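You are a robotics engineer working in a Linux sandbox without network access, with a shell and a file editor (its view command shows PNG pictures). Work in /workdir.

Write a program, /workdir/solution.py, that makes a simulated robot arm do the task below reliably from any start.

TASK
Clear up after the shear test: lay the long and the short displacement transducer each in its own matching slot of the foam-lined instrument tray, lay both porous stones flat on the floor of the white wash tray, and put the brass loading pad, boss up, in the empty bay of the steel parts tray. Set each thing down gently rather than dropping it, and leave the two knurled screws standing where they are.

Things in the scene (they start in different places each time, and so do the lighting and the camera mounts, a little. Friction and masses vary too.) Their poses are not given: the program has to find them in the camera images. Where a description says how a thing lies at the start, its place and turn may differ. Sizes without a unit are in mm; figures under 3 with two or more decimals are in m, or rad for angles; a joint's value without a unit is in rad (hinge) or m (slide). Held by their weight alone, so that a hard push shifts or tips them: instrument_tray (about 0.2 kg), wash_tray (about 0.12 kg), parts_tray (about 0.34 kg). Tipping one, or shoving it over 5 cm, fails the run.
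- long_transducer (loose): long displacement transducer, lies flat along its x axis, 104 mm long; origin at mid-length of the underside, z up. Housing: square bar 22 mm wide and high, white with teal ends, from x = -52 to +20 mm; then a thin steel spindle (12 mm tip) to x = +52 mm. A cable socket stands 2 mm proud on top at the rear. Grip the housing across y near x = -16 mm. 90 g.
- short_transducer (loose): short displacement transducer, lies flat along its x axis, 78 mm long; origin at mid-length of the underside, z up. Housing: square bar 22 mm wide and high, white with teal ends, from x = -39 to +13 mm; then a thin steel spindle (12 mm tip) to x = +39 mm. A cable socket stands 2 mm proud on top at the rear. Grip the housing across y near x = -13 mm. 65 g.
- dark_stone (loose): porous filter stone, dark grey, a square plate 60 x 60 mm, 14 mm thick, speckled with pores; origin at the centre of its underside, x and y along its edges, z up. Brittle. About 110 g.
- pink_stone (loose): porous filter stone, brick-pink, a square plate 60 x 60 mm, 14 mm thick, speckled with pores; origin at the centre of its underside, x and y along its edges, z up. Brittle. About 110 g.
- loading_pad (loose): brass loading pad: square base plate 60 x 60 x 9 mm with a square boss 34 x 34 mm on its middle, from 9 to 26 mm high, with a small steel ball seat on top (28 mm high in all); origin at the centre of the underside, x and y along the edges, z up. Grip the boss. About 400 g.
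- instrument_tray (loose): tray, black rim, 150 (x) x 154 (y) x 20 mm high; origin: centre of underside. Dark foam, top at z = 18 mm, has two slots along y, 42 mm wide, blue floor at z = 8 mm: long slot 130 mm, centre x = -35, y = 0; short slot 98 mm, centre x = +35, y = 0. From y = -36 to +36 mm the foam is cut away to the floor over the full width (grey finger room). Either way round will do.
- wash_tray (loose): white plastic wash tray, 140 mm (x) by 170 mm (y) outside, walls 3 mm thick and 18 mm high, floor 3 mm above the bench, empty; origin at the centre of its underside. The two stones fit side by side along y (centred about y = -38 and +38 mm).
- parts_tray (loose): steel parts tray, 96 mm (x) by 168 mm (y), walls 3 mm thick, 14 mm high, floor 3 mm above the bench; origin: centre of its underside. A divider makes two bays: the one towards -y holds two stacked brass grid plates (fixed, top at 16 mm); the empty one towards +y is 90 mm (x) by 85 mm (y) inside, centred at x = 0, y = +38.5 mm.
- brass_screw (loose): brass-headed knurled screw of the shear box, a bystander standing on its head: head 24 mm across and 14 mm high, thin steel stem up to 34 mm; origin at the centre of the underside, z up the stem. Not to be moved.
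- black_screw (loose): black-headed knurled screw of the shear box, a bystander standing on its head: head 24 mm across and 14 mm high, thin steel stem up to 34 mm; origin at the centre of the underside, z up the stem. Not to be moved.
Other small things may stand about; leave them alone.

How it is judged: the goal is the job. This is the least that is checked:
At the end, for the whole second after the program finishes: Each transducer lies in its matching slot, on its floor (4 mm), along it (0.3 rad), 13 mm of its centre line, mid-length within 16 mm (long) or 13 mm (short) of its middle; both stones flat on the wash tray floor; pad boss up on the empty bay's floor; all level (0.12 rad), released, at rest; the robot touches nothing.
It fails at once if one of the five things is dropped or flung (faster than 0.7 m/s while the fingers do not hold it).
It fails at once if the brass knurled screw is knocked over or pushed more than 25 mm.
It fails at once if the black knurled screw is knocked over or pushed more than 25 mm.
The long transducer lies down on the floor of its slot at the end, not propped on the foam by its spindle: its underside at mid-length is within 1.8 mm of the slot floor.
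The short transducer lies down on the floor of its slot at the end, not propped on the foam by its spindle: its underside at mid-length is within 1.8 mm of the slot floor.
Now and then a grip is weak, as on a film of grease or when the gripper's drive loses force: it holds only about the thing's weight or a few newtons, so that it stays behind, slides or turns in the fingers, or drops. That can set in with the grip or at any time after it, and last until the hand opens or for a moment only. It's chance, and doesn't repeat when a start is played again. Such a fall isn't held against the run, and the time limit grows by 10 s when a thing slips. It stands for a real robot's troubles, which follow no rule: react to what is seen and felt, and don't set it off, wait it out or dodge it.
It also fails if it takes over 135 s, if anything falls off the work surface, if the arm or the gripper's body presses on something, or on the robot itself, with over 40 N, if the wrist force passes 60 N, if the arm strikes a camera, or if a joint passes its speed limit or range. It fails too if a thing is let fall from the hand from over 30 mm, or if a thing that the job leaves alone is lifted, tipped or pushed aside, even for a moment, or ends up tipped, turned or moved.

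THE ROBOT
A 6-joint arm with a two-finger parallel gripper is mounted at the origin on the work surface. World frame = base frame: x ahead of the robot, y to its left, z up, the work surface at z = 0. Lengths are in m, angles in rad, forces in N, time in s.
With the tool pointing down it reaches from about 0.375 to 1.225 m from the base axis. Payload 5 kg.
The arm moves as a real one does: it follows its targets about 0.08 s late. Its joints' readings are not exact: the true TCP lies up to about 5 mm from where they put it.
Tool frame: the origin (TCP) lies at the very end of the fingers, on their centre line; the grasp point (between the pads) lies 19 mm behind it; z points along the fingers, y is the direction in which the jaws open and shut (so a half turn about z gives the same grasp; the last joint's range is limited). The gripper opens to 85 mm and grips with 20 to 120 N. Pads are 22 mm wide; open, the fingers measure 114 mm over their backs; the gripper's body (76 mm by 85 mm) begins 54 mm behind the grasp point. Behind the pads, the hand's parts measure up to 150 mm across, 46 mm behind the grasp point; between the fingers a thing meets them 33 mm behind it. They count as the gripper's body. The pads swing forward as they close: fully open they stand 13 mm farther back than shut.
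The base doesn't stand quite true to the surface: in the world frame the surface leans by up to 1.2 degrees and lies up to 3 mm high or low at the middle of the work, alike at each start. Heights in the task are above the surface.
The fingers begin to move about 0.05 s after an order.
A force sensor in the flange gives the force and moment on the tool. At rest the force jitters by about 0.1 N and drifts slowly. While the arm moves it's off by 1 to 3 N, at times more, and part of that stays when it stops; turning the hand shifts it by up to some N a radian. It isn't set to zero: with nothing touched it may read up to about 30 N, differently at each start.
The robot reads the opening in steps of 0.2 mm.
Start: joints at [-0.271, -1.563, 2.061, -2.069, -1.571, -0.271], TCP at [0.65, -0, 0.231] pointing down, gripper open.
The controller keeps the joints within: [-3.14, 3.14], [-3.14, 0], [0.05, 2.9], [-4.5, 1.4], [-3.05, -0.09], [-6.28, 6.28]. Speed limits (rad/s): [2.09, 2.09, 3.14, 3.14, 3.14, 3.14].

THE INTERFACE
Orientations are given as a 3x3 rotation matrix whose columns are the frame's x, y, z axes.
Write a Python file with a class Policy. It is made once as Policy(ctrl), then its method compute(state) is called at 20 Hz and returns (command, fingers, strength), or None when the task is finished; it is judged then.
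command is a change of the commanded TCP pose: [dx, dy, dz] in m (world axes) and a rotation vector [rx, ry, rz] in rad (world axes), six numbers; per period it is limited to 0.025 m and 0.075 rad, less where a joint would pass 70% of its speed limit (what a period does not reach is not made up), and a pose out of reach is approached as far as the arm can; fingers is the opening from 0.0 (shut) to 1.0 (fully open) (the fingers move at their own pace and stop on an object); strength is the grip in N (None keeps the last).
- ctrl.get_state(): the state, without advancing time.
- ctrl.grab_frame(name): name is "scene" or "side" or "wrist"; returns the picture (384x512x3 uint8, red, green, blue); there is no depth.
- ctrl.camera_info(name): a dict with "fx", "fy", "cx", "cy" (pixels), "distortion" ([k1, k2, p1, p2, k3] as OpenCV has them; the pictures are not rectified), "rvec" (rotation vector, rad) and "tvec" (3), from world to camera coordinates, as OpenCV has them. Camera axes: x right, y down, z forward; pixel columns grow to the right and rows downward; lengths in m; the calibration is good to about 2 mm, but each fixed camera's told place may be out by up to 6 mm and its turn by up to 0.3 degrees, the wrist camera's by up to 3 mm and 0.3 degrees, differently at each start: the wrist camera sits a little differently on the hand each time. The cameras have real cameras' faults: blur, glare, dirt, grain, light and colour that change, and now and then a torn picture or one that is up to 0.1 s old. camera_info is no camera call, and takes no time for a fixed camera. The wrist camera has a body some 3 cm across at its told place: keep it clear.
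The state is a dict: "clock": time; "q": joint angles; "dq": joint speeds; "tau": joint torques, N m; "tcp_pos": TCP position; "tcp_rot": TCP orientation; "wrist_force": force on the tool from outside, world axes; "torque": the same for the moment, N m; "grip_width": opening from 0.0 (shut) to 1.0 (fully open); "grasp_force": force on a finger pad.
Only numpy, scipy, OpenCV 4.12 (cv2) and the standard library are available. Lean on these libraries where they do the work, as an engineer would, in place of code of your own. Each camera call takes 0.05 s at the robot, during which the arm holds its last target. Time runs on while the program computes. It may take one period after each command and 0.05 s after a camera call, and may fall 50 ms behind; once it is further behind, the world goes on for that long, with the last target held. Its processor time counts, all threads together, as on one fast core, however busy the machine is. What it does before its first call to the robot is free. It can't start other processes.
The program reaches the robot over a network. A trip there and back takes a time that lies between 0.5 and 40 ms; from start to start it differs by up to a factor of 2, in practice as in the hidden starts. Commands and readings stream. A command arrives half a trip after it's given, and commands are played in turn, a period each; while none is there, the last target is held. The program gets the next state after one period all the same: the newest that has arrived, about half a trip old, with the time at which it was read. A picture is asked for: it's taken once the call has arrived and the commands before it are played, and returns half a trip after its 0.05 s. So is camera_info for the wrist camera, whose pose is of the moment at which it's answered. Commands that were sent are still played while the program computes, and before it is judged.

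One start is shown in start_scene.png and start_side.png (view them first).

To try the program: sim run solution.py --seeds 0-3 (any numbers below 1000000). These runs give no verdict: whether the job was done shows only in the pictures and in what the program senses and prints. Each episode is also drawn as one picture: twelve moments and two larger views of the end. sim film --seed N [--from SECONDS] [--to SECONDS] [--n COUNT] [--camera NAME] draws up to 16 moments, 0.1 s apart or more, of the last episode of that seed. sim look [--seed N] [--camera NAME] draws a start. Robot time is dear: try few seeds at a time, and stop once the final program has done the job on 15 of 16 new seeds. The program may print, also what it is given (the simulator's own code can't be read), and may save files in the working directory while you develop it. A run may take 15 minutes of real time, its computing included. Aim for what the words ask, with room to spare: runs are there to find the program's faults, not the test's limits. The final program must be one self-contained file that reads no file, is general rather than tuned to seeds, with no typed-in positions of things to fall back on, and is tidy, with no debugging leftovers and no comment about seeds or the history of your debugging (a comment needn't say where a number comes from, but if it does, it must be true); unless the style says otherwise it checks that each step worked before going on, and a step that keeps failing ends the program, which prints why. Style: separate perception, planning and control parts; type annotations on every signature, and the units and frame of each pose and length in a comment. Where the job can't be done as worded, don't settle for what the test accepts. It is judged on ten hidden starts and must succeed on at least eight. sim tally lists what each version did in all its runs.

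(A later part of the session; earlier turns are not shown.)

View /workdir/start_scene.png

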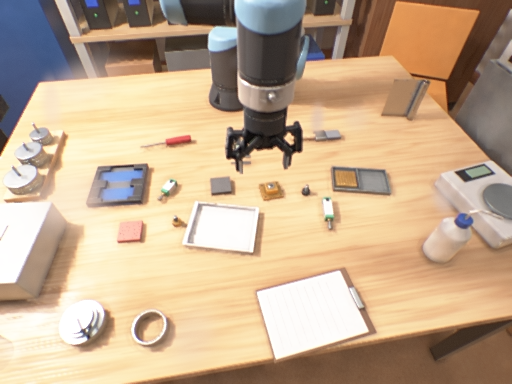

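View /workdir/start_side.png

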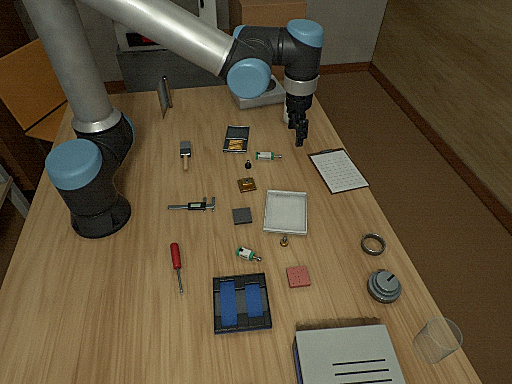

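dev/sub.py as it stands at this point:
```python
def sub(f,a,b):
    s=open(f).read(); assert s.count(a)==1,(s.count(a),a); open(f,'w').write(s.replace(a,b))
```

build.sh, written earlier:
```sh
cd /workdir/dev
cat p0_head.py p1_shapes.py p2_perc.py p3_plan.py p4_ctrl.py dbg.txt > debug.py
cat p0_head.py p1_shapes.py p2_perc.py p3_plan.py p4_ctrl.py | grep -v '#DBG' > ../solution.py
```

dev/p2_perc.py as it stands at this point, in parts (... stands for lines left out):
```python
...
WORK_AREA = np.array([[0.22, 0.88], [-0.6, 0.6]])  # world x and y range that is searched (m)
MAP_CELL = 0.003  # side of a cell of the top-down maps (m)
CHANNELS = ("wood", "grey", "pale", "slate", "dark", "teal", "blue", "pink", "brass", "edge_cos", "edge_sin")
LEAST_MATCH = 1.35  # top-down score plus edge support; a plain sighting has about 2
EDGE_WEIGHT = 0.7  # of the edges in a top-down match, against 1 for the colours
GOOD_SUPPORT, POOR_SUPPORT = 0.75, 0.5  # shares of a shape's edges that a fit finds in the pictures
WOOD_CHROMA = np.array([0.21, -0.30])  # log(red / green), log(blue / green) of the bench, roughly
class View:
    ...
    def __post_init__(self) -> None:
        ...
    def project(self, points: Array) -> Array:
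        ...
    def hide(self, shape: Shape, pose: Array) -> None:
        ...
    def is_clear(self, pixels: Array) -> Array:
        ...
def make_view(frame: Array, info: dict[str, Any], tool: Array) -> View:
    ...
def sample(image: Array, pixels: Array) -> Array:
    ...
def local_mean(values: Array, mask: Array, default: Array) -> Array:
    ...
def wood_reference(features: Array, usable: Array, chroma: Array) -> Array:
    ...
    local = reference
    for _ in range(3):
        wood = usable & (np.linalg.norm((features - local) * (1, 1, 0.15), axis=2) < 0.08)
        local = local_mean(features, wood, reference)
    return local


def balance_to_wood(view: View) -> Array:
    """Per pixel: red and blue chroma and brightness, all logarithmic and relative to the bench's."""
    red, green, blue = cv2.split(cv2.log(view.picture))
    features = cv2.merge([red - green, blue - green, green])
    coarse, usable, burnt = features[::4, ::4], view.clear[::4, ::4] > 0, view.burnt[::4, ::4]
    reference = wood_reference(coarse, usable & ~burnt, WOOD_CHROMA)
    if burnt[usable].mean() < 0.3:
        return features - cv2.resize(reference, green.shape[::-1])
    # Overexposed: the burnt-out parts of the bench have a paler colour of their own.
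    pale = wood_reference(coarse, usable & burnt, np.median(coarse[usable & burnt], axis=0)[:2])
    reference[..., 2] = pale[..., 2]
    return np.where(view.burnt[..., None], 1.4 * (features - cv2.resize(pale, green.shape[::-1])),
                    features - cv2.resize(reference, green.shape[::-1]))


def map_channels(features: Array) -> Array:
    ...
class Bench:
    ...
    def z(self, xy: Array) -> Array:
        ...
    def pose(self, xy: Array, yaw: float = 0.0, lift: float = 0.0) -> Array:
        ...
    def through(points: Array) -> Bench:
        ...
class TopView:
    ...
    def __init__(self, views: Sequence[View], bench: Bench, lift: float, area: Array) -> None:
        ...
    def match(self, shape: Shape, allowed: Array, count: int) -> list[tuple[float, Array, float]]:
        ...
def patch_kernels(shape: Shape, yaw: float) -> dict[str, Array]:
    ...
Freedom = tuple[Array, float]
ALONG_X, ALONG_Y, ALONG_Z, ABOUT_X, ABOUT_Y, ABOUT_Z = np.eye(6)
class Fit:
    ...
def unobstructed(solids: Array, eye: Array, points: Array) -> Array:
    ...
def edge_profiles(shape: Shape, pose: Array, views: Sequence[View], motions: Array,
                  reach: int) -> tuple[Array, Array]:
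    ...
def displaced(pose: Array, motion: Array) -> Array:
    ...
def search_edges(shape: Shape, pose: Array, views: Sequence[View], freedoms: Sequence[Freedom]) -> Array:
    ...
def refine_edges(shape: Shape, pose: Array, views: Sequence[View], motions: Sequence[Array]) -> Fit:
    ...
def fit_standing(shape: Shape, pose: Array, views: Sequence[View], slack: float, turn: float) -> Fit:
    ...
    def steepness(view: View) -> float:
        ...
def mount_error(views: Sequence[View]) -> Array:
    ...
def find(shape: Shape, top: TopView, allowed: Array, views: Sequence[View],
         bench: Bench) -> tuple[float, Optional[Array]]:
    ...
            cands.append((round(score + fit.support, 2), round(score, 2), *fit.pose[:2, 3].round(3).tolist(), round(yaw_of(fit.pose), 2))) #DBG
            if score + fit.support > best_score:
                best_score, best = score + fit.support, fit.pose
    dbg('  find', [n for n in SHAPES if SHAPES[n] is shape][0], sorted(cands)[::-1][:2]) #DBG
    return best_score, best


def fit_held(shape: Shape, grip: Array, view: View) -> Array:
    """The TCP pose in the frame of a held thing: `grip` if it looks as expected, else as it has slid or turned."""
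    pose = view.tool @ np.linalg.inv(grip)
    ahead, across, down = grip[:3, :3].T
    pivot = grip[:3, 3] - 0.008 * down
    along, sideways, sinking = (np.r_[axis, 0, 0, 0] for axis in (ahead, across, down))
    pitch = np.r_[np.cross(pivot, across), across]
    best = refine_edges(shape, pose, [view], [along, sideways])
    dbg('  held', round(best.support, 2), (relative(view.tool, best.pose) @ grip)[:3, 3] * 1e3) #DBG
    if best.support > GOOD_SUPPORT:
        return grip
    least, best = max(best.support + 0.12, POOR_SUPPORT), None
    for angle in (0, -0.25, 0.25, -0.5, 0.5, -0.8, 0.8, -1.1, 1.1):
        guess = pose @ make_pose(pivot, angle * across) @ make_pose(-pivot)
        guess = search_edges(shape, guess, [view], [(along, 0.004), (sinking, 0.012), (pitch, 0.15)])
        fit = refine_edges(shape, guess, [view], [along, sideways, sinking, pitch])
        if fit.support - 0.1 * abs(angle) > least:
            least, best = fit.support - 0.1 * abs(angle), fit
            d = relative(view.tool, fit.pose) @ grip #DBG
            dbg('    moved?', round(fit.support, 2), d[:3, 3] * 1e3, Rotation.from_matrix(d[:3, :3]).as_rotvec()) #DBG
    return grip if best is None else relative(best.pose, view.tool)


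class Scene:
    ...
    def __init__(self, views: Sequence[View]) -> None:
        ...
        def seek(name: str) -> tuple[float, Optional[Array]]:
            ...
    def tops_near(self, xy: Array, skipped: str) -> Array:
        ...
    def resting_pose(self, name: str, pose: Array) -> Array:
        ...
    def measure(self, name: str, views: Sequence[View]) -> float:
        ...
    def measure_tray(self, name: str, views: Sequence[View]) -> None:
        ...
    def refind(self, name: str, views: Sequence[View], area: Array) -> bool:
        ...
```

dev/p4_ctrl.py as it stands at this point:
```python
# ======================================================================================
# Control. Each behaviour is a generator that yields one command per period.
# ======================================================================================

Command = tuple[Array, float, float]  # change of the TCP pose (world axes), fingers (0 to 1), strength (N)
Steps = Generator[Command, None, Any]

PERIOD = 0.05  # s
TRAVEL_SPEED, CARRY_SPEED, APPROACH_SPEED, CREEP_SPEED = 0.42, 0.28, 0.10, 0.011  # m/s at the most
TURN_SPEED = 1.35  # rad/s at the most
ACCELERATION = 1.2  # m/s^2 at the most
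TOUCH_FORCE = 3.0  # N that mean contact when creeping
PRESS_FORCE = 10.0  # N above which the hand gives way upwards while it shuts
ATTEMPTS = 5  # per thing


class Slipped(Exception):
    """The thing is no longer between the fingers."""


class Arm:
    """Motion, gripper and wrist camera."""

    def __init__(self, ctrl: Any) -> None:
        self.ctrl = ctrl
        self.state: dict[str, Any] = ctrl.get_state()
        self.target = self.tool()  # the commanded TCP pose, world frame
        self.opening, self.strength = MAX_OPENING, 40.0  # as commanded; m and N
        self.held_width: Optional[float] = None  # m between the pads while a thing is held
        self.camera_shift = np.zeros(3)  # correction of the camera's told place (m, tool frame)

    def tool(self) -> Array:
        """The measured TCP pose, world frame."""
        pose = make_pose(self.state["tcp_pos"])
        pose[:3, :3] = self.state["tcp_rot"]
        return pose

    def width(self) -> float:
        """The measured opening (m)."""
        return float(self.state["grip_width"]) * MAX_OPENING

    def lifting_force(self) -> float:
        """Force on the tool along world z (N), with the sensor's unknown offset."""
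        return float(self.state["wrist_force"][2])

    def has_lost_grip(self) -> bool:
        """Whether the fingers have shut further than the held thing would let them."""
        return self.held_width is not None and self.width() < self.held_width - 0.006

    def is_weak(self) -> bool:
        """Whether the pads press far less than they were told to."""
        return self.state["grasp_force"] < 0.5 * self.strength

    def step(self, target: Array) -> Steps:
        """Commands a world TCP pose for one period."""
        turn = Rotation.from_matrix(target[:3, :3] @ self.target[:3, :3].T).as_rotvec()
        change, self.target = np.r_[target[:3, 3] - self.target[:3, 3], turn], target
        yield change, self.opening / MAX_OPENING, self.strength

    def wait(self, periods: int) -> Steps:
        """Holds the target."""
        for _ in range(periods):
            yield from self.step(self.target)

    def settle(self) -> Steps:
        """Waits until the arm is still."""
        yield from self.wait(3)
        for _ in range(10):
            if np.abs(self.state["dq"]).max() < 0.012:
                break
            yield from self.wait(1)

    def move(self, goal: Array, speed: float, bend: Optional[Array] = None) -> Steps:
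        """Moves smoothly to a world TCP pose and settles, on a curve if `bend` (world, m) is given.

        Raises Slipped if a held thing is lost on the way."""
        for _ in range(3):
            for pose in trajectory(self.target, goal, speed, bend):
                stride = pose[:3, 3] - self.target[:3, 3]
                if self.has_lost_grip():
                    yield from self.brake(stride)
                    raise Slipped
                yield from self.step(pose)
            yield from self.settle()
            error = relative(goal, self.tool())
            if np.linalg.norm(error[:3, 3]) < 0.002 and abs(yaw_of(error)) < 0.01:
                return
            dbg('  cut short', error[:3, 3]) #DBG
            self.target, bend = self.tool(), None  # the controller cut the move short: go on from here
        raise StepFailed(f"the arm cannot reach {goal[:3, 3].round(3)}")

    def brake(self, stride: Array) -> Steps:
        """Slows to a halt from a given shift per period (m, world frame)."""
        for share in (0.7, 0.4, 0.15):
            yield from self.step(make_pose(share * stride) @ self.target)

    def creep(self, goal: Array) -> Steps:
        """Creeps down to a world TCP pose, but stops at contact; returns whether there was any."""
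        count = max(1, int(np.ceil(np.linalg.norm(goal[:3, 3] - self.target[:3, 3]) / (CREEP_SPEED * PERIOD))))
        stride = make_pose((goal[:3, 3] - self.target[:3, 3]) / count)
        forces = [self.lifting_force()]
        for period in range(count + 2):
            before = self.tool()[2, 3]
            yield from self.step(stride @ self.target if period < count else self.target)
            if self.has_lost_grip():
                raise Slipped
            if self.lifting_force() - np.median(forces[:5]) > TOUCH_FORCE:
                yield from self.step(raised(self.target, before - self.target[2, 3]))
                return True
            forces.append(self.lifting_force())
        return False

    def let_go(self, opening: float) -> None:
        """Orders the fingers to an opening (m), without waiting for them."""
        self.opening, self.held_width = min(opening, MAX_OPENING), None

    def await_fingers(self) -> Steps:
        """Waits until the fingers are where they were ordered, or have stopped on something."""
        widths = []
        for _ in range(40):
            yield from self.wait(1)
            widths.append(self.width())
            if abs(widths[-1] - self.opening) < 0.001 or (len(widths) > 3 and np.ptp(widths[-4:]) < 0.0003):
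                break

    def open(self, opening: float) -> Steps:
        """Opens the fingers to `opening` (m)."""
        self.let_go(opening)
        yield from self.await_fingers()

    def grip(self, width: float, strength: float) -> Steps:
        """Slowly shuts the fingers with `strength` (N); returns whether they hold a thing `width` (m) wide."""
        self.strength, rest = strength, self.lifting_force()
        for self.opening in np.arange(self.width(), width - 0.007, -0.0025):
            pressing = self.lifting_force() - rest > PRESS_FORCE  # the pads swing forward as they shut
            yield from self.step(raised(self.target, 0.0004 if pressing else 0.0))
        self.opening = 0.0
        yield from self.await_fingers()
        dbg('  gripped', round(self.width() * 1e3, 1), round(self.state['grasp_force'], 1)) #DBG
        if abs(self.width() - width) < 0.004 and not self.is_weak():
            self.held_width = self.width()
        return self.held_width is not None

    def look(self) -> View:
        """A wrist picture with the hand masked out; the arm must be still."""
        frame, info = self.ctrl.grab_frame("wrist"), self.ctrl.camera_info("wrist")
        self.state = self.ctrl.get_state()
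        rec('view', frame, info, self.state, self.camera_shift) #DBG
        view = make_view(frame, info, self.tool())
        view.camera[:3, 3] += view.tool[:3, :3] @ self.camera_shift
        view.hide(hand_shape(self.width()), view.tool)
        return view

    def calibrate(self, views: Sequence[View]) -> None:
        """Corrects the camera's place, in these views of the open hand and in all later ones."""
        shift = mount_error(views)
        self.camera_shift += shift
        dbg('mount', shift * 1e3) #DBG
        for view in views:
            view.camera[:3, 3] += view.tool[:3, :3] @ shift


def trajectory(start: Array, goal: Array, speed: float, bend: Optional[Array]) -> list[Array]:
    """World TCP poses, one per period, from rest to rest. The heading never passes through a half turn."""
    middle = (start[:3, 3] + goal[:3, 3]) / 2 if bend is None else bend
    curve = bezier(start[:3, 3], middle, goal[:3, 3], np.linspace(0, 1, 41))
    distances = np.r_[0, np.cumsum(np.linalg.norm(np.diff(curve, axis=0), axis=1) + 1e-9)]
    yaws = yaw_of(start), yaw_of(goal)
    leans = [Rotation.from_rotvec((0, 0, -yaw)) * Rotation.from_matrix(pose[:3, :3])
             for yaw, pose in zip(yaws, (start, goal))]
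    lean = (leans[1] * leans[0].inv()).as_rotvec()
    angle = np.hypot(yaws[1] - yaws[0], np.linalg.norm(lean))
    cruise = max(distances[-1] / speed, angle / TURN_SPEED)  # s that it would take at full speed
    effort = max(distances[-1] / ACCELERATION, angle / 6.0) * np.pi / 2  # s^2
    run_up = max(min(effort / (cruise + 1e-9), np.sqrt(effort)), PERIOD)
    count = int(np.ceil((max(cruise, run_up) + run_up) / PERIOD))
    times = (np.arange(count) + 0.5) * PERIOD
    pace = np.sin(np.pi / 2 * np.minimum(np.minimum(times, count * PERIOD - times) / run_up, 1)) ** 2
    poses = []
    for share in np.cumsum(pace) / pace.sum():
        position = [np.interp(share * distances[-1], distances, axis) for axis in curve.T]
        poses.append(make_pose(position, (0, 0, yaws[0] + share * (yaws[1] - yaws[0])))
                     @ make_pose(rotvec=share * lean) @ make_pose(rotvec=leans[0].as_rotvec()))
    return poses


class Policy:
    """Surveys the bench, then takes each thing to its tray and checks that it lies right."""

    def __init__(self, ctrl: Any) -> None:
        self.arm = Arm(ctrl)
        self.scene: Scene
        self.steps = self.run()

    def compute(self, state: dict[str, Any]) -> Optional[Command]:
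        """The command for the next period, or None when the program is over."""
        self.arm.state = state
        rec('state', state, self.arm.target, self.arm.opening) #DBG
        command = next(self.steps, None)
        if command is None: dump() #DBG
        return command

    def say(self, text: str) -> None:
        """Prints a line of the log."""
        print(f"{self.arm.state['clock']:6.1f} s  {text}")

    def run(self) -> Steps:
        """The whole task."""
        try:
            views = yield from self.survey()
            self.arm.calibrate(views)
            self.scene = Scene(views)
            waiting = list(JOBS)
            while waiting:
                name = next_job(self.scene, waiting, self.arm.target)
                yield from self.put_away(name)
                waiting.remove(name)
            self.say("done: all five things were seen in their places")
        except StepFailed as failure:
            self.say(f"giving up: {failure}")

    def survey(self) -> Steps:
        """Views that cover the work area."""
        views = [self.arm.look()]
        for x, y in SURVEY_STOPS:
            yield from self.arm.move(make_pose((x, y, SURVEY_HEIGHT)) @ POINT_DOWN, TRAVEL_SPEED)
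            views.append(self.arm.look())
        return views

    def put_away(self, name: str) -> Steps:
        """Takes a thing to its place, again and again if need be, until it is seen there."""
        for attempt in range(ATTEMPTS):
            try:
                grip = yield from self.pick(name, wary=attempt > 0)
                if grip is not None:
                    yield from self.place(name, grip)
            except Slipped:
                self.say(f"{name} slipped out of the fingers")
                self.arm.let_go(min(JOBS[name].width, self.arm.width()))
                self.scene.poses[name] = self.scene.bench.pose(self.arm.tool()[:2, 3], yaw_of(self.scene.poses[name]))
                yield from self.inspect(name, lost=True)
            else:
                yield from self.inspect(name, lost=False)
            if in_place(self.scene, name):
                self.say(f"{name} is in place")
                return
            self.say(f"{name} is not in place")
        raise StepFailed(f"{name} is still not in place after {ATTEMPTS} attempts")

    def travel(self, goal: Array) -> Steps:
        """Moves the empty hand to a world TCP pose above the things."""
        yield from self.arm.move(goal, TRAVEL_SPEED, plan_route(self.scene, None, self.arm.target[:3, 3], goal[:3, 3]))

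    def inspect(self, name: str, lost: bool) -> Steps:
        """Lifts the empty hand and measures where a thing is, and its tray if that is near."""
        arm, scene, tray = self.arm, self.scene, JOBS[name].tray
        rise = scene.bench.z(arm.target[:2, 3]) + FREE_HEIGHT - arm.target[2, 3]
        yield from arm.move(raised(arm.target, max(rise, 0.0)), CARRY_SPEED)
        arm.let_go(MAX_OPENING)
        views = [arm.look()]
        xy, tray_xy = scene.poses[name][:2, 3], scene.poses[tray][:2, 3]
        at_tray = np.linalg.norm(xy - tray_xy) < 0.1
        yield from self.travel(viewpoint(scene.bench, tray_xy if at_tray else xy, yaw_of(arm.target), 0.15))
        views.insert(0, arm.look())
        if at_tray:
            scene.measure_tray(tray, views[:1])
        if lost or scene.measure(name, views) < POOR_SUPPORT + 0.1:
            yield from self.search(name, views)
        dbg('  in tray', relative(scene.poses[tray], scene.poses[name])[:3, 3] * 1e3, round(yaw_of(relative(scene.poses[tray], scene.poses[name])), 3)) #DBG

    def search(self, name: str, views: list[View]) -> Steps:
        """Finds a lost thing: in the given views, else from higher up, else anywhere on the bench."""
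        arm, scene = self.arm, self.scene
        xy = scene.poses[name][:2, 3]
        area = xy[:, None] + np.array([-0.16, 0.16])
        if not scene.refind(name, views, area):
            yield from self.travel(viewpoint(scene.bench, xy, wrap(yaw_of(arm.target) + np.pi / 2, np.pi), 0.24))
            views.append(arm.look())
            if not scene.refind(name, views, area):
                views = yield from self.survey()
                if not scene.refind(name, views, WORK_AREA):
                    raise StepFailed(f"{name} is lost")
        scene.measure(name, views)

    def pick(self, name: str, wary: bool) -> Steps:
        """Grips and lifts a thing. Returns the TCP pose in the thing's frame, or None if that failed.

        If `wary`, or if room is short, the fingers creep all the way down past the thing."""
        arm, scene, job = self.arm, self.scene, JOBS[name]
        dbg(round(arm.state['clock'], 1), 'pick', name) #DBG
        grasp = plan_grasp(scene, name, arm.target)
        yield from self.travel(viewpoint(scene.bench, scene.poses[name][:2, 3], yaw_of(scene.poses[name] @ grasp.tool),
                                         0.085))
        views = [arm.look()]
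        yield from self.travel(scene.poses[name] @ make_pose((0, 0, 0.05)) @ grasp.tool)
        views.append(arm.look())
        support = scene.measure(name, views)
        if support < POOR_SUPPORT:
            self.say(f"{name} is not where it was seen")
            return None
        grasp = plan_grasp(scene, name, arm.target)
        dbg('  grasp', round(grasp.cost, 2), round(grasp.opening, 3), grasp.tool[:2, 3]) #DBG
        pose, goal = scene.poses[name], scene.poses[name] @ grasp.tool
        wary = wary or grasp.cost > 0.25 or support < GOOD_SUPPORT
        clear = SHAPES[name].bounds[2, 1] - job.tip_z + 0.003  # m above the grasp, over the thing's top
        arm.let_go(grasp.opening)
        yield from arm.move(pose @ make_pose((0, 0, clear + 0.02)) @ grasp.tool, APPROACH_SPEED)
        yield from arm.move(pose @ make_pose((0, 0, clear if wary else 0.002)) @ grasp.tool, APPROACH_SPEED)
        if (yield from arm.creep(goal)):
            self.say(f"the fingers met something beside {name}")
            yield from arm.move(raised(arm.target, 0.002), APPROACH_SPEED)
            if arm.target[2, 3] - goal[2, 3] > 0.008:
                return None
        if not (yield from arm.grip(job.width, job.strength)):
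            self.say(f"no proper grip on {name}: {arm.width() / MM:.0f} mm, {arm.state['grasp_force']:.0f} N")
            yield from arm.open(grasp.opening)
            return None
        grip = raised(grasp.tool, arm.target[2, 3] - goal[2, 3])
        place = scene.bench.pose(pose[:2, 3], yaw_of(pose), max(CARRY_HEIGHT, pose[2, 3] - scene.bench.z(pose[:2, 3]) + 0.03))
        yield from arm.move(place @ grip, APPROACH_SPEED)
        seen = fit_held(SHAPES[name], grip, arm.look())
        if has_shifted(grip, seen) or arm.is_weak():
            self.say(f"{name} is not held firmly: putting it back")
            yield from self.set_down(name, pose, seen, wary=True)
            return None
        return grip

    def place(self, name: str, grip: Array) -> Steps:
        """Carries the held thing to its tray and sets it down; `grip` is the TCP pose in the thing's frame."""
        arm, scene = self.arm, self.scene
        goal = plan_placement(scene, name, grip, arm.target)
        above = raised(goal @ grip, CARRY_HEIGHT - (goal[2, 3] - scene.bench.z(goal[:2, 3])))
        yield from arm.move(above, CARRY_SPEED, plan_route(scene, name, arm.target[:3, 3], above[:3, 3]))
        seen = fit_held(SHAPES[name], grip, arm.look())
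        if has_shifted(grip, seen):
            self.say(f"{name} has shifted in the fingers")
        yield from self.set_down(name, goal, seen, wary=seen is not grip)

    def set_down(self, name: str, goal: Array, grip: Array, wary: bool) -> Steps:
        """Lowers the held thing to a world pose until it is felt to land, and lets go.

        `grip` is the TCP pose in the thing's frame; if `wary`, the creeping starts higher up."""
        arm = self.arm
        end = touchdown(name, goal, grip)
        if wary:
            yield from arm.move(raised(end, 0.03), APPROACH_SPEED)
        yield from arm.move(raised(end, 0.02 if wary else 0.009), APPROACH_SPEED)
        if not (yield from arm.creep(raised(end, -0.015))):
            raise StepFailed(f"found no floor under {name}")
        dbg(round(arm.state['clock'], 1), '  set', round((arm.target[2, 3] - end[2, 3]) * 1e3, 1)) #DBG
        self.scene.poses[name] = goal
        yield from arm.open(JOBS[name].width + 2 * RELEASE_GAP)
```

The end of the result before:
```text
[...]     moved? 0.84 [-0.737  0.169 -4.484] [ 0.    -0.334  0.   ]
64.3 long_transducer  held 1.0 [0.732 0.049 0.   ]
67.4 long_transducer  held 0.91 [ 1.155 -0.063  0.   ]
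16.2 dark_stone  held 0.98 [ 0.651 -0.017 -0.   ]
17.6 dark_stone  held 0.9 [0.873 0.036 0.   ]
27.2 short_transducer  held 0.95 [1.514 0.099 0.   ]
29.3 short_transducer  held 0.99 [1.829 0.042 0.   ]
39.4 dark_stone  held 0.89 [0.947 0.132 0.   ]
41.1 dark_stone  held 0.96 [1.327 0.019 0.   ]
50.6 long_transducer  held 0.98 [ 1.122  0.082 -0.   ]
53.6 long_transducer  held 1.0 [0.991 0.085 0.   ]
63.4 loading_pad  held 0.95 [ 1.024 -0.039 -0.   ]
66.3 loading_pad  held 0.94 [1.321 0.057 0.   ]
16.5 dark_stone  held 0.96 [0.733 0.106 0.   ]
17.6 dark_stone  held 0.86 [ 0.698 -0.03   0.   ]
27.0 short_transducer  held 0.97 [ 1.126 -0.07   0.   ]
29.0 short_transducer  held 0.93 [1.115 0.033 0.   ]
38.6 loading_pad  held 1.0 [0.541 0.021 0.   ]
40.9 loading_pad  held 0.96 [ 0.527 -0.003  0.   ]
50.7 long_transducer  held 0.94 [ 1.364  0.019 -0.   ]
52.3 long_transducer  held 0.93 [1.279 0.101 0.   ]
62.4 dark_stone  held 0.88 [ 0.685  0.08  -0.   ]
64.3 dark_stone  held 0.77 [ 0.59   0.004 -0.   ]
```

```bash
cd /workdir/dev; python3 - <<'E'
from sub import sub
f='p2_perc.py'
sub(f,'''view: View) -> Array:
    """The TCP pose in the frame of a held thing: `grip` if it looks as expected, else as it has slid or turned."""''','''view: View) -> tuple[Array, bool]:
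    """The TCP pose in the frame of a held thing, and whether it is plainly still the expected one, `grip`.

    The pose differs from `grip` only if the thing is clearly seen to have slid or turned."""''')
sub(f,"""    if best.support > GOOD_SUPPORT:
        return grip
    least, best = max(best.support + 0.12, POOR_SUPPORT), None""","""    if best.support > GOOD_SUPPORT and abs(relative(pose, best.pose)[:3, 3] @ ahead) < 0.003:
        return grip, True
    least, best = max(best.support + 0.2, POOR_SUPPORT + 0.1), None""")
sub(f,"return grip if best is None else relative(best.pose, view.tool)","return (grip if best is None else relative(best.pose, view.tool)), False")
f='p4_ctrl.py'
sub(f,"""        seen = fit_held(SHAPES[name], grip, arm.look())
        if has_shifted(grip, seen) or""","""        seen, _ = fit_held(SHAPES[name], grip, arm.look())
        if has_shifted(grip, seen) or""")
sub(f,"        seen = fit_held(","        seen, unmoved = fit_held(")
sub(f,"wary=seen is not grip","wary=not unmoved")
E
sh build.sh; cd ..; sim run dev/debug.py --seeds 23-26 > dev/out.txt; cut -c1-170 dev/out.txt
```

```text
seed 23: ran (68.03 s, 4.62 s of it while the program computed)
  peaks (forces smoothed over 0.04 s; joint_speed as a share of its limit): {'wrist_N': 25.23, 'joint_speed': 0.46}
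  printed:
    mount [ 1.958 -0.247  2.217]
      find instrument_tray [(2.35, 1.37, 0.654, -0.092, -0.29), (2.28, 1.37, 0.654, -0.091, 2.85)]
      find wash_tray [(2.33, 1.48, 0.417, -0.417, 0.16)]
      find parts_tray [(2.46, 1.46, 0.341, 0.364, 0.22), (2.26, 1.46, 0.341, 0.363, -2.93)]
      find long_transducer [(2.1, 1.12, 0.489, -0.015, -0.85), (1.91, 1.12, 0.468, 0.01, 2.28)]
      find short_transducer [(2.04, 1.05, 0.407, 0.152, -1.15), (1.88, 1.05, 0.397, 0.176, 1.97)]
      find pink_stone [(2.34, 1.42, 0.627, 0.134, 1.3)]
      find loading_pad [(2.2, 1.23, 0.493, -0.195, 0.03)]
      find dark_stone [(2.51, 1.51, 0.574, -0.283, 1.36)]
      find black_screw [(2.16, 1.16, 0.515, 0.138, -0.2)]
      find brass_screw [(1.9, 0.91, 0.572, -0.194, -0.2)]
    Bench(height=np.float64(-0.0024902466092654764), slope=array([ 0.002, -0.016])) [-0.2 -0.2  0.2  0.2  0.2 -0.1 -0.2  0.7  0.1 -1.4]
    7.3 pick dark_stone
      measure dark_stone 0.99 [ 0.09  -1.091 -0.578] yaw -0.005 above rest -0.6 tilt 0.02 0.02
      grasp 0.03 0.084 [0. 0.]
      gripped 59.0 26.4
      held 0.92 [0.447 0.09  0.   ]
      held 0.78 [ 0.362  0.235 -0.   ]
    20.0   set -1.1
      tray 0.98 [-1.207 -1.444 -0.   ] 0.003
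      measure dark_stone 0.83 [-0.208 -0.497 -0.995] yaw 0.002 above rest -1.0 tilt 0.02 0.02
      in tray [ 1.121 40.433  2.701] -0.001
      21.9 s  dark_stone is in place
    21.9 pick loading_pad
      measure loading_pad 0.99 [-0.838 -0.559 -1.438] yaw 0.006 above rest -1.4 tilt 0.02 0.02
      grasp 0.02 0.058 [0. 0.]
      gripped 32.9 35.2
      held 1.0 [0.51  0.098 0.   ]
      held 1.0 [0.653 0.076 0.   ]
    31.7   set -0.1
      tray 1.0 [-0.906 -0.297  0.   ] 0.002
      measure loading_pad 0.99 [-0.053  0.294 -2.484] yaw -0.003 above rest -2.5 tilt 0.02 0.02
      in tray [ 0.947 39.061  2.254] -0.006
      33.5 s  loading_pad is in place
    33.5 pick short_transducer
      measure short_transducer 1.0 [-0.087 -0.444 -2.786] yaw 0.018 above rest -2.8 tilt 0.02 0.02
      grasp 0.02 0.046 [-0.013  0.   ]
      gripped 21.4 25.7
      held 0.95 [0.815 0.115 0.   ]
      held 0.95 [ 0.814  0.082 -0.   ]
    42.3   set 1.1
      tray 1.0 [-1.124 -0.9    0.   ] -0.0
      measure short_transducer 0.98 [-0.172 -0.123 -1.082] yaw 0.001 above rest -1.1 tilt 0.02 0.02
      in tray [36.006  1.077  7.674] -1.569
      44.1 s  short_transducer is in place
    44.1 pick pink_stone
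      measure pink_stone 0.91 [-1.26   0.458  1.214] yaw 0.002 above rest 1.2 tilt 0.02 0.02
      grasp 0.02 0.084 [0. 0.]
      gripped 59.0 26.3
      held 0.97 [-0.238  0.053  0.   ]
      held 0.97 [-0.342  0.277  0.   ]
    54.2   set -1.1
      tray 0.97 [-0.013 -0.112 -0.   ] 0.0
      measure pink_stone 0.98 [ 0.889  0.559 -2.236] yaw -0.006 above rest -2.2 tilt 0.02 0.02
      in tray [ -0.55  -38.523   2.329] 1.565
      56.2 s  pink_stone is in place
    56.2 pick long_transducer
      measure long_transducer 0.99 [-0.341 -0.357 -2.318] yaw 0.008 above rest -2.3 tilt 0.02 0.02
      grasp 0.02 0.046 [-0.016  0.   ]
      gripped 21.4 25.6
      held 0.98 [ 0.528  0.14  -0.   ]
      held 0.96 [ 0.649  0.123 -0.   ]
    64.8   set 0.5
      tray 1.0 [-0.029 -0.002  0.   ] 0.0
      measure long_transducer 0.98 [ 0.344 -0.171  0.34 ] yaw -0.003 above rest 0.3 tilt 0.02 0.02
      in tray [-35.143  -0.333   8.101] -1.574
      66.6 s  long_transducer is in place
      66.6 s  done: all five things were seen in their places
    data/r_26997_24719_454.pkl
seed 24: ran (67.41 s, 5.53 s of it while the program computed)
  peaks (forces smoothed over 0.04 s; joint_speed as a share of its limit): {'wrist_N': 15.37, 'joint_speed': 0.48}
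  printed:
    mount [-0.824  2.272 -1.558]
      find instrument_tray [(2.42, 1.42, 0.558, -0.371, 0.13), (2.3, 1.42, 0.557, -0.371, -3.01)]
      find wash_tray [(2.45, 1.47, 0.371, 0.392, -0.02)]
      find parts_tray [(2.1, 1.28, 0.625, -0.031, 0.23), (1.88, 1.28, 0.625, -0.032, -2.91)]
      find long_transducer [(1.95, 1.04, 0.581, 0.269, 0.57), (1.77, 1.04, 0.553, 0.251, -2.58)]
      find short_transducer [(1.84, 0.88, 0.366, 0.247, -0.83), (1.64, 0.88, 0.348, 0.267, 2.3)]
      find pink_stone [(2.3, 1.46, 0.631, -0.185, 0.29)]
      find loading_pad [(2.04, 1.12, 0.433, -0.089, 0.88)]
      find dark_stone [(2.46, 1.48, 0.498, -0.179, 0.03)]
      find black_screw [(2.07, 1.07, 0.438, -0.273, -0.2)]
      find brass_screw [(1.81, 0.81, 0.438, -0.273, -0.2)]
      find brass_screw [(1.63, 0.68, 0.54, 0.148, -0.2), (1.44, 0.71, 0.345, 0.271, -0.2)]
    Bench(height=np.float64(-0.00632968984677949), slope=array([ 0.01 , -0.013])) [-0.2 12.8  0.3  0.9 -1.4 -1.8  1.5  0.5 -0.1 -0.4]
    7.3 pick pink_stone
      measure pink_stone 0.88 [-2.355 -2.365 -0.207] yaw 0.007 above rest -0.2 tilt 0.02 0.02
      grasp 0.02 0.084 [0. 0.]
      gripped 59.0 26.1
      held 0.84 [-0.148  0.268 -0.   ]
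      held 0.63 [0.173 0.167 0.   ]
        moved? 0.92 [-3.204  0.16  -8.447] [ 0.    -0.346  0.   ]
        moved? 1.0 [ -3.953   0.22  -15.345] [-0.    -0.637  0.   ]
      20.0 s  pink_stone has shifted in the fingers
    22.0   set 14.2
      tray 0.94 [-3.483  4.528  0.   ] 0.0
      measure pink_stone 0.71 [ 0.641 -7.775 11.716] yaw -0.006 above rest 11.7 tilt 0.02 0.02
      in tray [  4.114 -51.804  14.716] -0.006
      24.0 s  pink_stone is not in place
    24.0 pick pink_stone
      measure pink_stone 0.96 [-0.532 -3.961 -3.064] yaw 0.002 above rest 1.2 tilt 0.29 0.29
      grasp 0.13 0.078 [0. 0.]
      gripped 59.0 25.6
      held 0.64 [-0.589  0.181  0.   ]
        moved? 0.88 [-0.456  0.162 -7.078] [ 0.    -0.341  0.   ]
        moved? 0.94 [ -1.289   0.054 -11.003] [ 0.    -0.513 -0.   ]
      29.8 s  pink_stone is not held firmly: putting it back
    32.3   set 11.5
      tray 0.84 [-0.046  0.017  0.   ] 0.001
      measure pink_stone 0.93 [ 0.064 -9.454  0.833] yaw 0.005 above rest 2.1 tilt 0.34 0.34
      in tray [  3.553 -64.61   12.711] 0.0
      34.2 s  pink_stone is not in place
    34.2 pick pink_stone
      measure pink_stone 0.91 [-0.251 -0.52   0.045] yaw -0.003 above rest 0.7 tilt 0.34 0.34
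      grasp 0.13 0.078 [0. 0.]
      gripped 59.0 25.7
      held 0.62 [-0.343  0.189 -0.   ]
        moved? 0.88 [-0.071  0.187 -7.324] [-0.    -0.341  0.   ]
      39.9 s  pink_stone is not held firmly: putting it back
    42.5   set 9.9
      tray 0.84 [0.097 0.078 0.   ] 0.001
      measure pink_stone 0.9 [ 0.208 -4.351  0.655] yaw -0.001 above rest 1.3 tilt 0.37 0.37
      in tray [  3.333 -69.065  13.531] -0.004
      44.4 s  pink_stone is not in place
    44.4 pick pink_stone
      measure pink_stone 0.89 [-0.172 -0.262  0.061] yaw -0.001 above rest 0.5 tilt 0.37 0.37
      grasp 0.13 0.078 [0. 0.]
      gripped 59.0 25.7
      held 0.63 [-0.373  0.208  0.   ]
        moved? 0.9 [ 0.182  0.203 -7.42 ] [-0.    -0.342 -0.   ]
        moved? 0.97 [ -0.623   0.16  -11.105] [-0.    -0.505  0.   ]
      50.2 s  pink_stone is not held firmly: putting it back
    52.9   set 10.4
      tray 0.85 [ 0.035 -0.06   0.   ] 0.001
      measure pink_stone 0.99 [ 0.617 -7.103  0.713] yaw 0.006 above rest 1.5 tilt 0.44 0.44
      in tray [  3.647 -75.628  15.426] 0.0
      54.8 s  pink_stone is not in place
    54.8 pick pink_stone
      measure pink_stone 0.89 [-0.28  -0.377  0.142] yaw 0.003 above rest 0.6 tilt 0.44 0.44
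      grasp 0.13 0.078 [0. 0.]
      gripped 59.0 25.9
      held 0.62 [-0.257  0.225 -0.   ]
        moved? 0.94 [ -4.94    0.33  -16.547] [ 0.   -0.64 -0.  ]
      60.8 s  pink_stone is not held firmly: putting it back
    63.9   set 5.6
      tray 0.85 [ 0.175 -4.214  0.   ] -0.0
      measure pink_stone 0.99 [0.488 0.431 0.416] yaw -0.006 above rest 2.0 tilt 0.4 0.4
      in tray [  3.683 -71.103  14.056] -0.002
      66.0 s  pink_stone is not in place
      66.0 s  giving up: pink_stone is still not in place after 5 attempts
    data/r_26998_24715_388.pkl
seed 25: ran (69.17 s, 4.67 s of it while the program computed)
  peaks (forces smoothed over 0.04 s; joint_speed as a share of its limit): {'wrist_N': 18.86, 'joint_speed': 0.64}
  printed:
    mount [ 2.745  1.838 -0.095]
      find instrument_tray [(2.31, 1.34, 0.419, 0.443, 0.07), (2.25, 1.34, 0.419, 0.443, -3.07)]
      find wash_tray [(2.47, 1.49, 0.64, -0.089, 2.96)]
      find parts_tray [(2.39, 1.4, 0.398, -0.439, -0.28), (2.18, 1.4, 0.398, -0.439, 2.86)]
      find long_transducer [(2.0, 1.03, 0.627, 0.21, 0.08), (1.84, 1.03, 0.595, 0.207, -3.05)]
      find short_transducer [(1.87, 0.95, 0.524, -0.212, 0.1), (1.72, 0.95, 0.498, -0.215, -3.05)]
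      find pink_stone [(2.43, 1.51, 0.64, -0.302, 0.01)]
      find loading_pad [(2.23, 1.26, 0.553, 0.092, 1.38)]
      find dark_stone [(2.5, 1.52, 0.442, -0.061, 0.17)]
      find black_screw [(2.0, 1.0, 0.616, 0.156, -0.2)]
      find brass_screw [(1.79, 0.86, 0.513, -0.152, -0.2)]
    Bench(height=np.float64(-0.00801503567145474), slope=array([ 0.013, -0.014])) [ 0.5 -0.2 23.1 -0.1 -0.3  0.4 -1.8  0.5  0.  -0.3]
    7.3 pick pink_stone
      measure pink_stone 0.94 [-0.948 -4.051  0.212] yaw 0.001 above rest 0.2 tilt 0.02 0.02
      grasp 0.02 0.084 [0. 0.]
      gripped 59.0 26.8
      held 0.98 [0.239 0.131 0.   ]
      held 0.99 [ 0.27  0.04 -0.  ]
    20.0   set 0.5
      tray 0.97 [ 1.659 -0.612  0.   ] 0.003
      measure pink_stone 0.98 [0.142 0.321 0.344] yaw 0.003 above rest 0.3 tilt 0.02 0.02
      in tray [-1.232 39.971  3.103] -1.57
      21.9 s  pink_stone is in place
    21.9 pick dark_stone
      measure dark_stone 0.97 [-2.505  1.222  0.314] yaw 0.007 above rest 0.3 tilt 0.02 0.02
      grasp 0.02 0.084 [0. 0.]
      gripped 59.0 27.2
      held 0.93 [-0.09   0.111  0.   ]
      held 0.94 [ 0.003 -0.005  0.   ]
    30.3   set -0.5
      tray 0.99 [-0.485  0.037  0.   ] -0.002
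      measure dark_stone 0.83 [-0.107  0.105 -0.862] yaw -0.002 above rest -0.9 tilt 0.02 0.02
      in tray [  0.67  -39.633   2.741] -3.141
      32.2 s  dark_stone is in place
    32.2 pick loading_pad
      measure loading_pad 0.98 [ 0.218  2.01  -0.987] yaw -0.001 above rest -1.0 tilt 0.02 0.02
      grasp 0.02 0.058 [0. 0.]
      gripped 32.9 35.0
      held 1.0 [ 0.198 -0.    -0.   ]
      held 0.97 [ 0.152  0.002 -0.   ]
    41.5   set 1.5
      tray 1.0 [-2.2    0.168  0.   ] 0.004
      measure loading_pad 0.98 [0.705 0.706 1.046] yaw -0.002 above rest 1.0 tilt 0.02 0.02
      in tray [ 1.626 39.038  3.313] 1.566
      43.5 s  loading_pad is in place
    43.5 pick short_transducer
      measure short_transducer 1.0 [-0.807 -0.744 -2.515] yaw -0.0 above rest -2.5 tilt 0.02 0.02
      grasp 0.08 0.04 [-0.013  0.   ]
      gripped 21.4 25.0
      held 0.97 [0.491 0.082 0.   ]
      held 0.99 [0.27  0.066 0.   ]
    53.6   set -0.6
      tray 1.0 [-1.8    1.336  0.   ] -0.001
      measure short_transducer 0.99 [-0.085 -0.214 -1.698] yaw -0.004 above rest -1.7 tilt 0.02 0.02
      in tray [37.03  -1.4    7.489] 1.568
      55.5 s  short_transducer is in place
    55.5 pick long_transducer
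      measure long_transducer 0.99 [ 0.014 -0.082 -2.763] yaw 0.01 above rest -2.8 tilt 0.02 0.02
      grasp 0.37 0.034 [-0.016  0.   ]
      gripped 21.4 25.1
      held 0.99 [0.479 0.191 0.   ]
      held 0.98 [0.697 0.055 0.   ]
    65.8   set 0.6
      tray 1.0 [ 1.217 -3.904  0.   ] 0.004
      measure long_transducer 1.0 [ 0.467  0.393 -0.807] yaw -0.005 above rest -0.8 tilt 0.02 0.02
      in tray [-35.804   3.564   7.756] -1.579
      67.8 s  long_transducer is in place
      67.8 s  done: all five things were seen in their places
    data/r_26997_24714_911.pkl
seed 26: ran (76.58 s, 4.98 s of it while the program computed)
  peaks (forces smoothed over 0.04 s; joint_speed as a share of its limit): {'wrist_N': 24.85, 'joint_speed': 0.46}
  printed:
    mount [3.713 0.572 0.391]
      find instrument_tray [(2.42, 1.43, 0.538, -0.381, -0.15), (2.33, 1.43, 0.538, -0.381, 2.99)]
      find wash_tray [(2.12, 1.25, 0.401, 0.424, -0.06)]
      find parts_tray [(2.28, 1.3, 0.631, -0.004, 0.23), (2.04, 1.3, 0.631, -0.004, -2.91)]
      find long_transducer [(2.09, 1.14, 0.505, 0.259, 1.08), (1.92, 1.14, 0.49, 0.23, -2.06)]
      find short_transducer [(1.9, 1.06, 0.409, -0.193, -1.06), (1.73, 1.06, 0.397, -0.17, 2.08)]
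      find pink_stone [(2.24, 1.43, 0.497, -0.111, 1.1)]
      find loading_pad [(2.29, 1.33, 0.666, -0.256, 0.61)]
      find dark_stone [(2.47, 1.49, 0.582, 0.159, 0.06)]
      find black_screw [(2.18, 1.21, 0.533, -0.216, -0.2)]
      find brass_screw [(1.86, 0.89, 0.533, -0.216, -0.2)]
      find brass_screw [(1.66, 0.75, 0.483, 0.219, -0.2), (1.62, 0.72, 0.496, 0.142, -0.2)]
      find brass_screw [(1.62, 0.72, 0.496, 0.142, -0.2)]
    Bench(height=np.float64(-0.005174378045951355), slope=array([ 0.008, -0.016])) [ 0.3 -0.2  0.6 -0.8 -0.1 -1.9 -0.2  1.1  0.6 -0.4]
    7.3 pick loading_pad
      measure loading_pad 0.98 [ 0.12  -0.696 -1.183] yaw 0.002 above rest -1.2 tilt 0.02 0.02
      grasp 0.02 0.058 [0. 0.]
      gripped 32.9 36.1
      16.5 s  loading_pad slipped out of the fingers
      find loading_pad [(2.24, 1.27, 0.666, -0.256, 0.61)]
      measure loading_pad 0.97 [0.001 0.    0.007] yaw -0.0 above rest -1.3 tilt 0.02 0.02
      in tray [ -24.904 -252.914   -0.397] 0.375
      18.0 s  loading_pad is not in place
    18.0 pick loading_pad
      measure loading_pad 0.98 [ 0.185 -0.197 -0.776] yaw 0.002 above rest -1.2 tilt 0.02 0.02
      grasp 0.02 0.058 [0. 0.]
      gripped 32.9 36.1
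      held 0.98 [ 0.626  0.057 -0.   ]
      held 0.73 [0.315 0.019 0.   ]
    28.5   set 0.3
      tray 1.0 [0.431 0.068 0.   ] -0.0
      measure loading_pad 0.91 [-0.21   0.313 -1.113] yaw -0.006 above rest -1.1 tilt 0.02 0.02
      in tray [-0.646 38.732  2.666] -0.005
      30.4 s  loading_pad is in place
    30.4 pick pink_stone
      measure pink_stone 0.82 [-1.312 -0.938 -0.805] yaw -0.002 above rest -0.8 tilt 0.02 0.02
      grasp 0.02 0.084 [0. 0.]
      gripped 59.0 27.1
      held 0.88 [0.273 0.022 0.   ]
      held 0.76 [2.801 0.304 0.   ]
    39.3   set 3.8
      tray 0.97 [-0.82  -2.133  0.   ] -0.001
      measure pink_stone 0.98 [ 0.166 -0.704  0.236] yaw -0.006 above rest 0.2 tilt 0.02 0.02
      in tray [  1.006 -38.068   3.07 ] -0.005
      41.3 s  pink_stone is in place
    41.3 pick long_transducer
      measure long_transducer 0.97 [-2.162  0.036 -0.672] yaw -0.005 above rest -0.7 tilt 0.02 0.02
      grasp 0.03 0.046 [-0.016  0.   ]
      gripped 21.4 25.4
      held 0.99 [0.238 0.115 0.   ]
      held 0.99 [ 0.181  0.16  -0.   ]
    51.4   set -0.6
      tray 1.0 [-0.705 -2.345  0.   ] -0.0
      measure long_transducer 0.99 [-0.169  0.341 -0.711] yaw 0.004 above rest -0.7 tilt 0.02 0.02
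      in tray [-34.631   2.165   7.785] 1.575
      53.3 s  long_transducer is in place
    53.3 pick short_transducer
      measure short_transducer 0.98 [ 1.283 -1.014 -3.581] yaw 0.015 above rest -3.6 tilt 0.02 0.02
      grasp 0.02 0.046 [-0.013  0.   ]
      gripped 21.4 25.4
      held 0.94 [1.024 0.133 0.   ]
      held 0.99 [1.073 0.161 0.   ]
    61.8   set -0.6
      tray 1.0 [ 0.058  0.144 -0.   ] 0.0
      measure short_transducer 0.99 [ 0.104 -0.319 -2.542] yaw -0.002 above rest -2.5 tilt 0.02 0.02
      in tray [34.641 -0.279  7.236] -1.573
      63.6 s  short_transducer is in place
    63.6 pick dark_stone
      measure dark_stone 0.96 [ 0.913 -0.248 -0.261] yaw -0.002 above rest -0.3 tilt 0.02 0.02
      grasp 0.02 0.084 [0. 0.]
      gripped 59.0 25.7
      held 0.94 [0.493 0.094 0.   ]
      held 0.92 [ 0.602  0.049 -0.   ]
    73.2   set 1.0
      tray 0.99 [-0.349  2.623  0.   ] 0.001
      measure dark_stone 0.79 [0.442 0.211 1.087] yaw 0.008 above rest 1.1 tilt 0.02 0.02
      in tray [ 0.159 37.331  3.326] 1.578
      75.2 s  dark_stone is in place
      75.2 s  done: all five things were seen in their places
    data/r_27008_24716_744.pkl
seed 23 drawn, picture: /workdir/pics/film_16_23.png
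seed 24 drawn, picture: /workdir/pics/film_16_24.png
seed 25 drawn, picture: /workdir/pics/film_16_25.png
seed 26 drawn, picture: /workdir/pics/film_16_26.png
4 run
```

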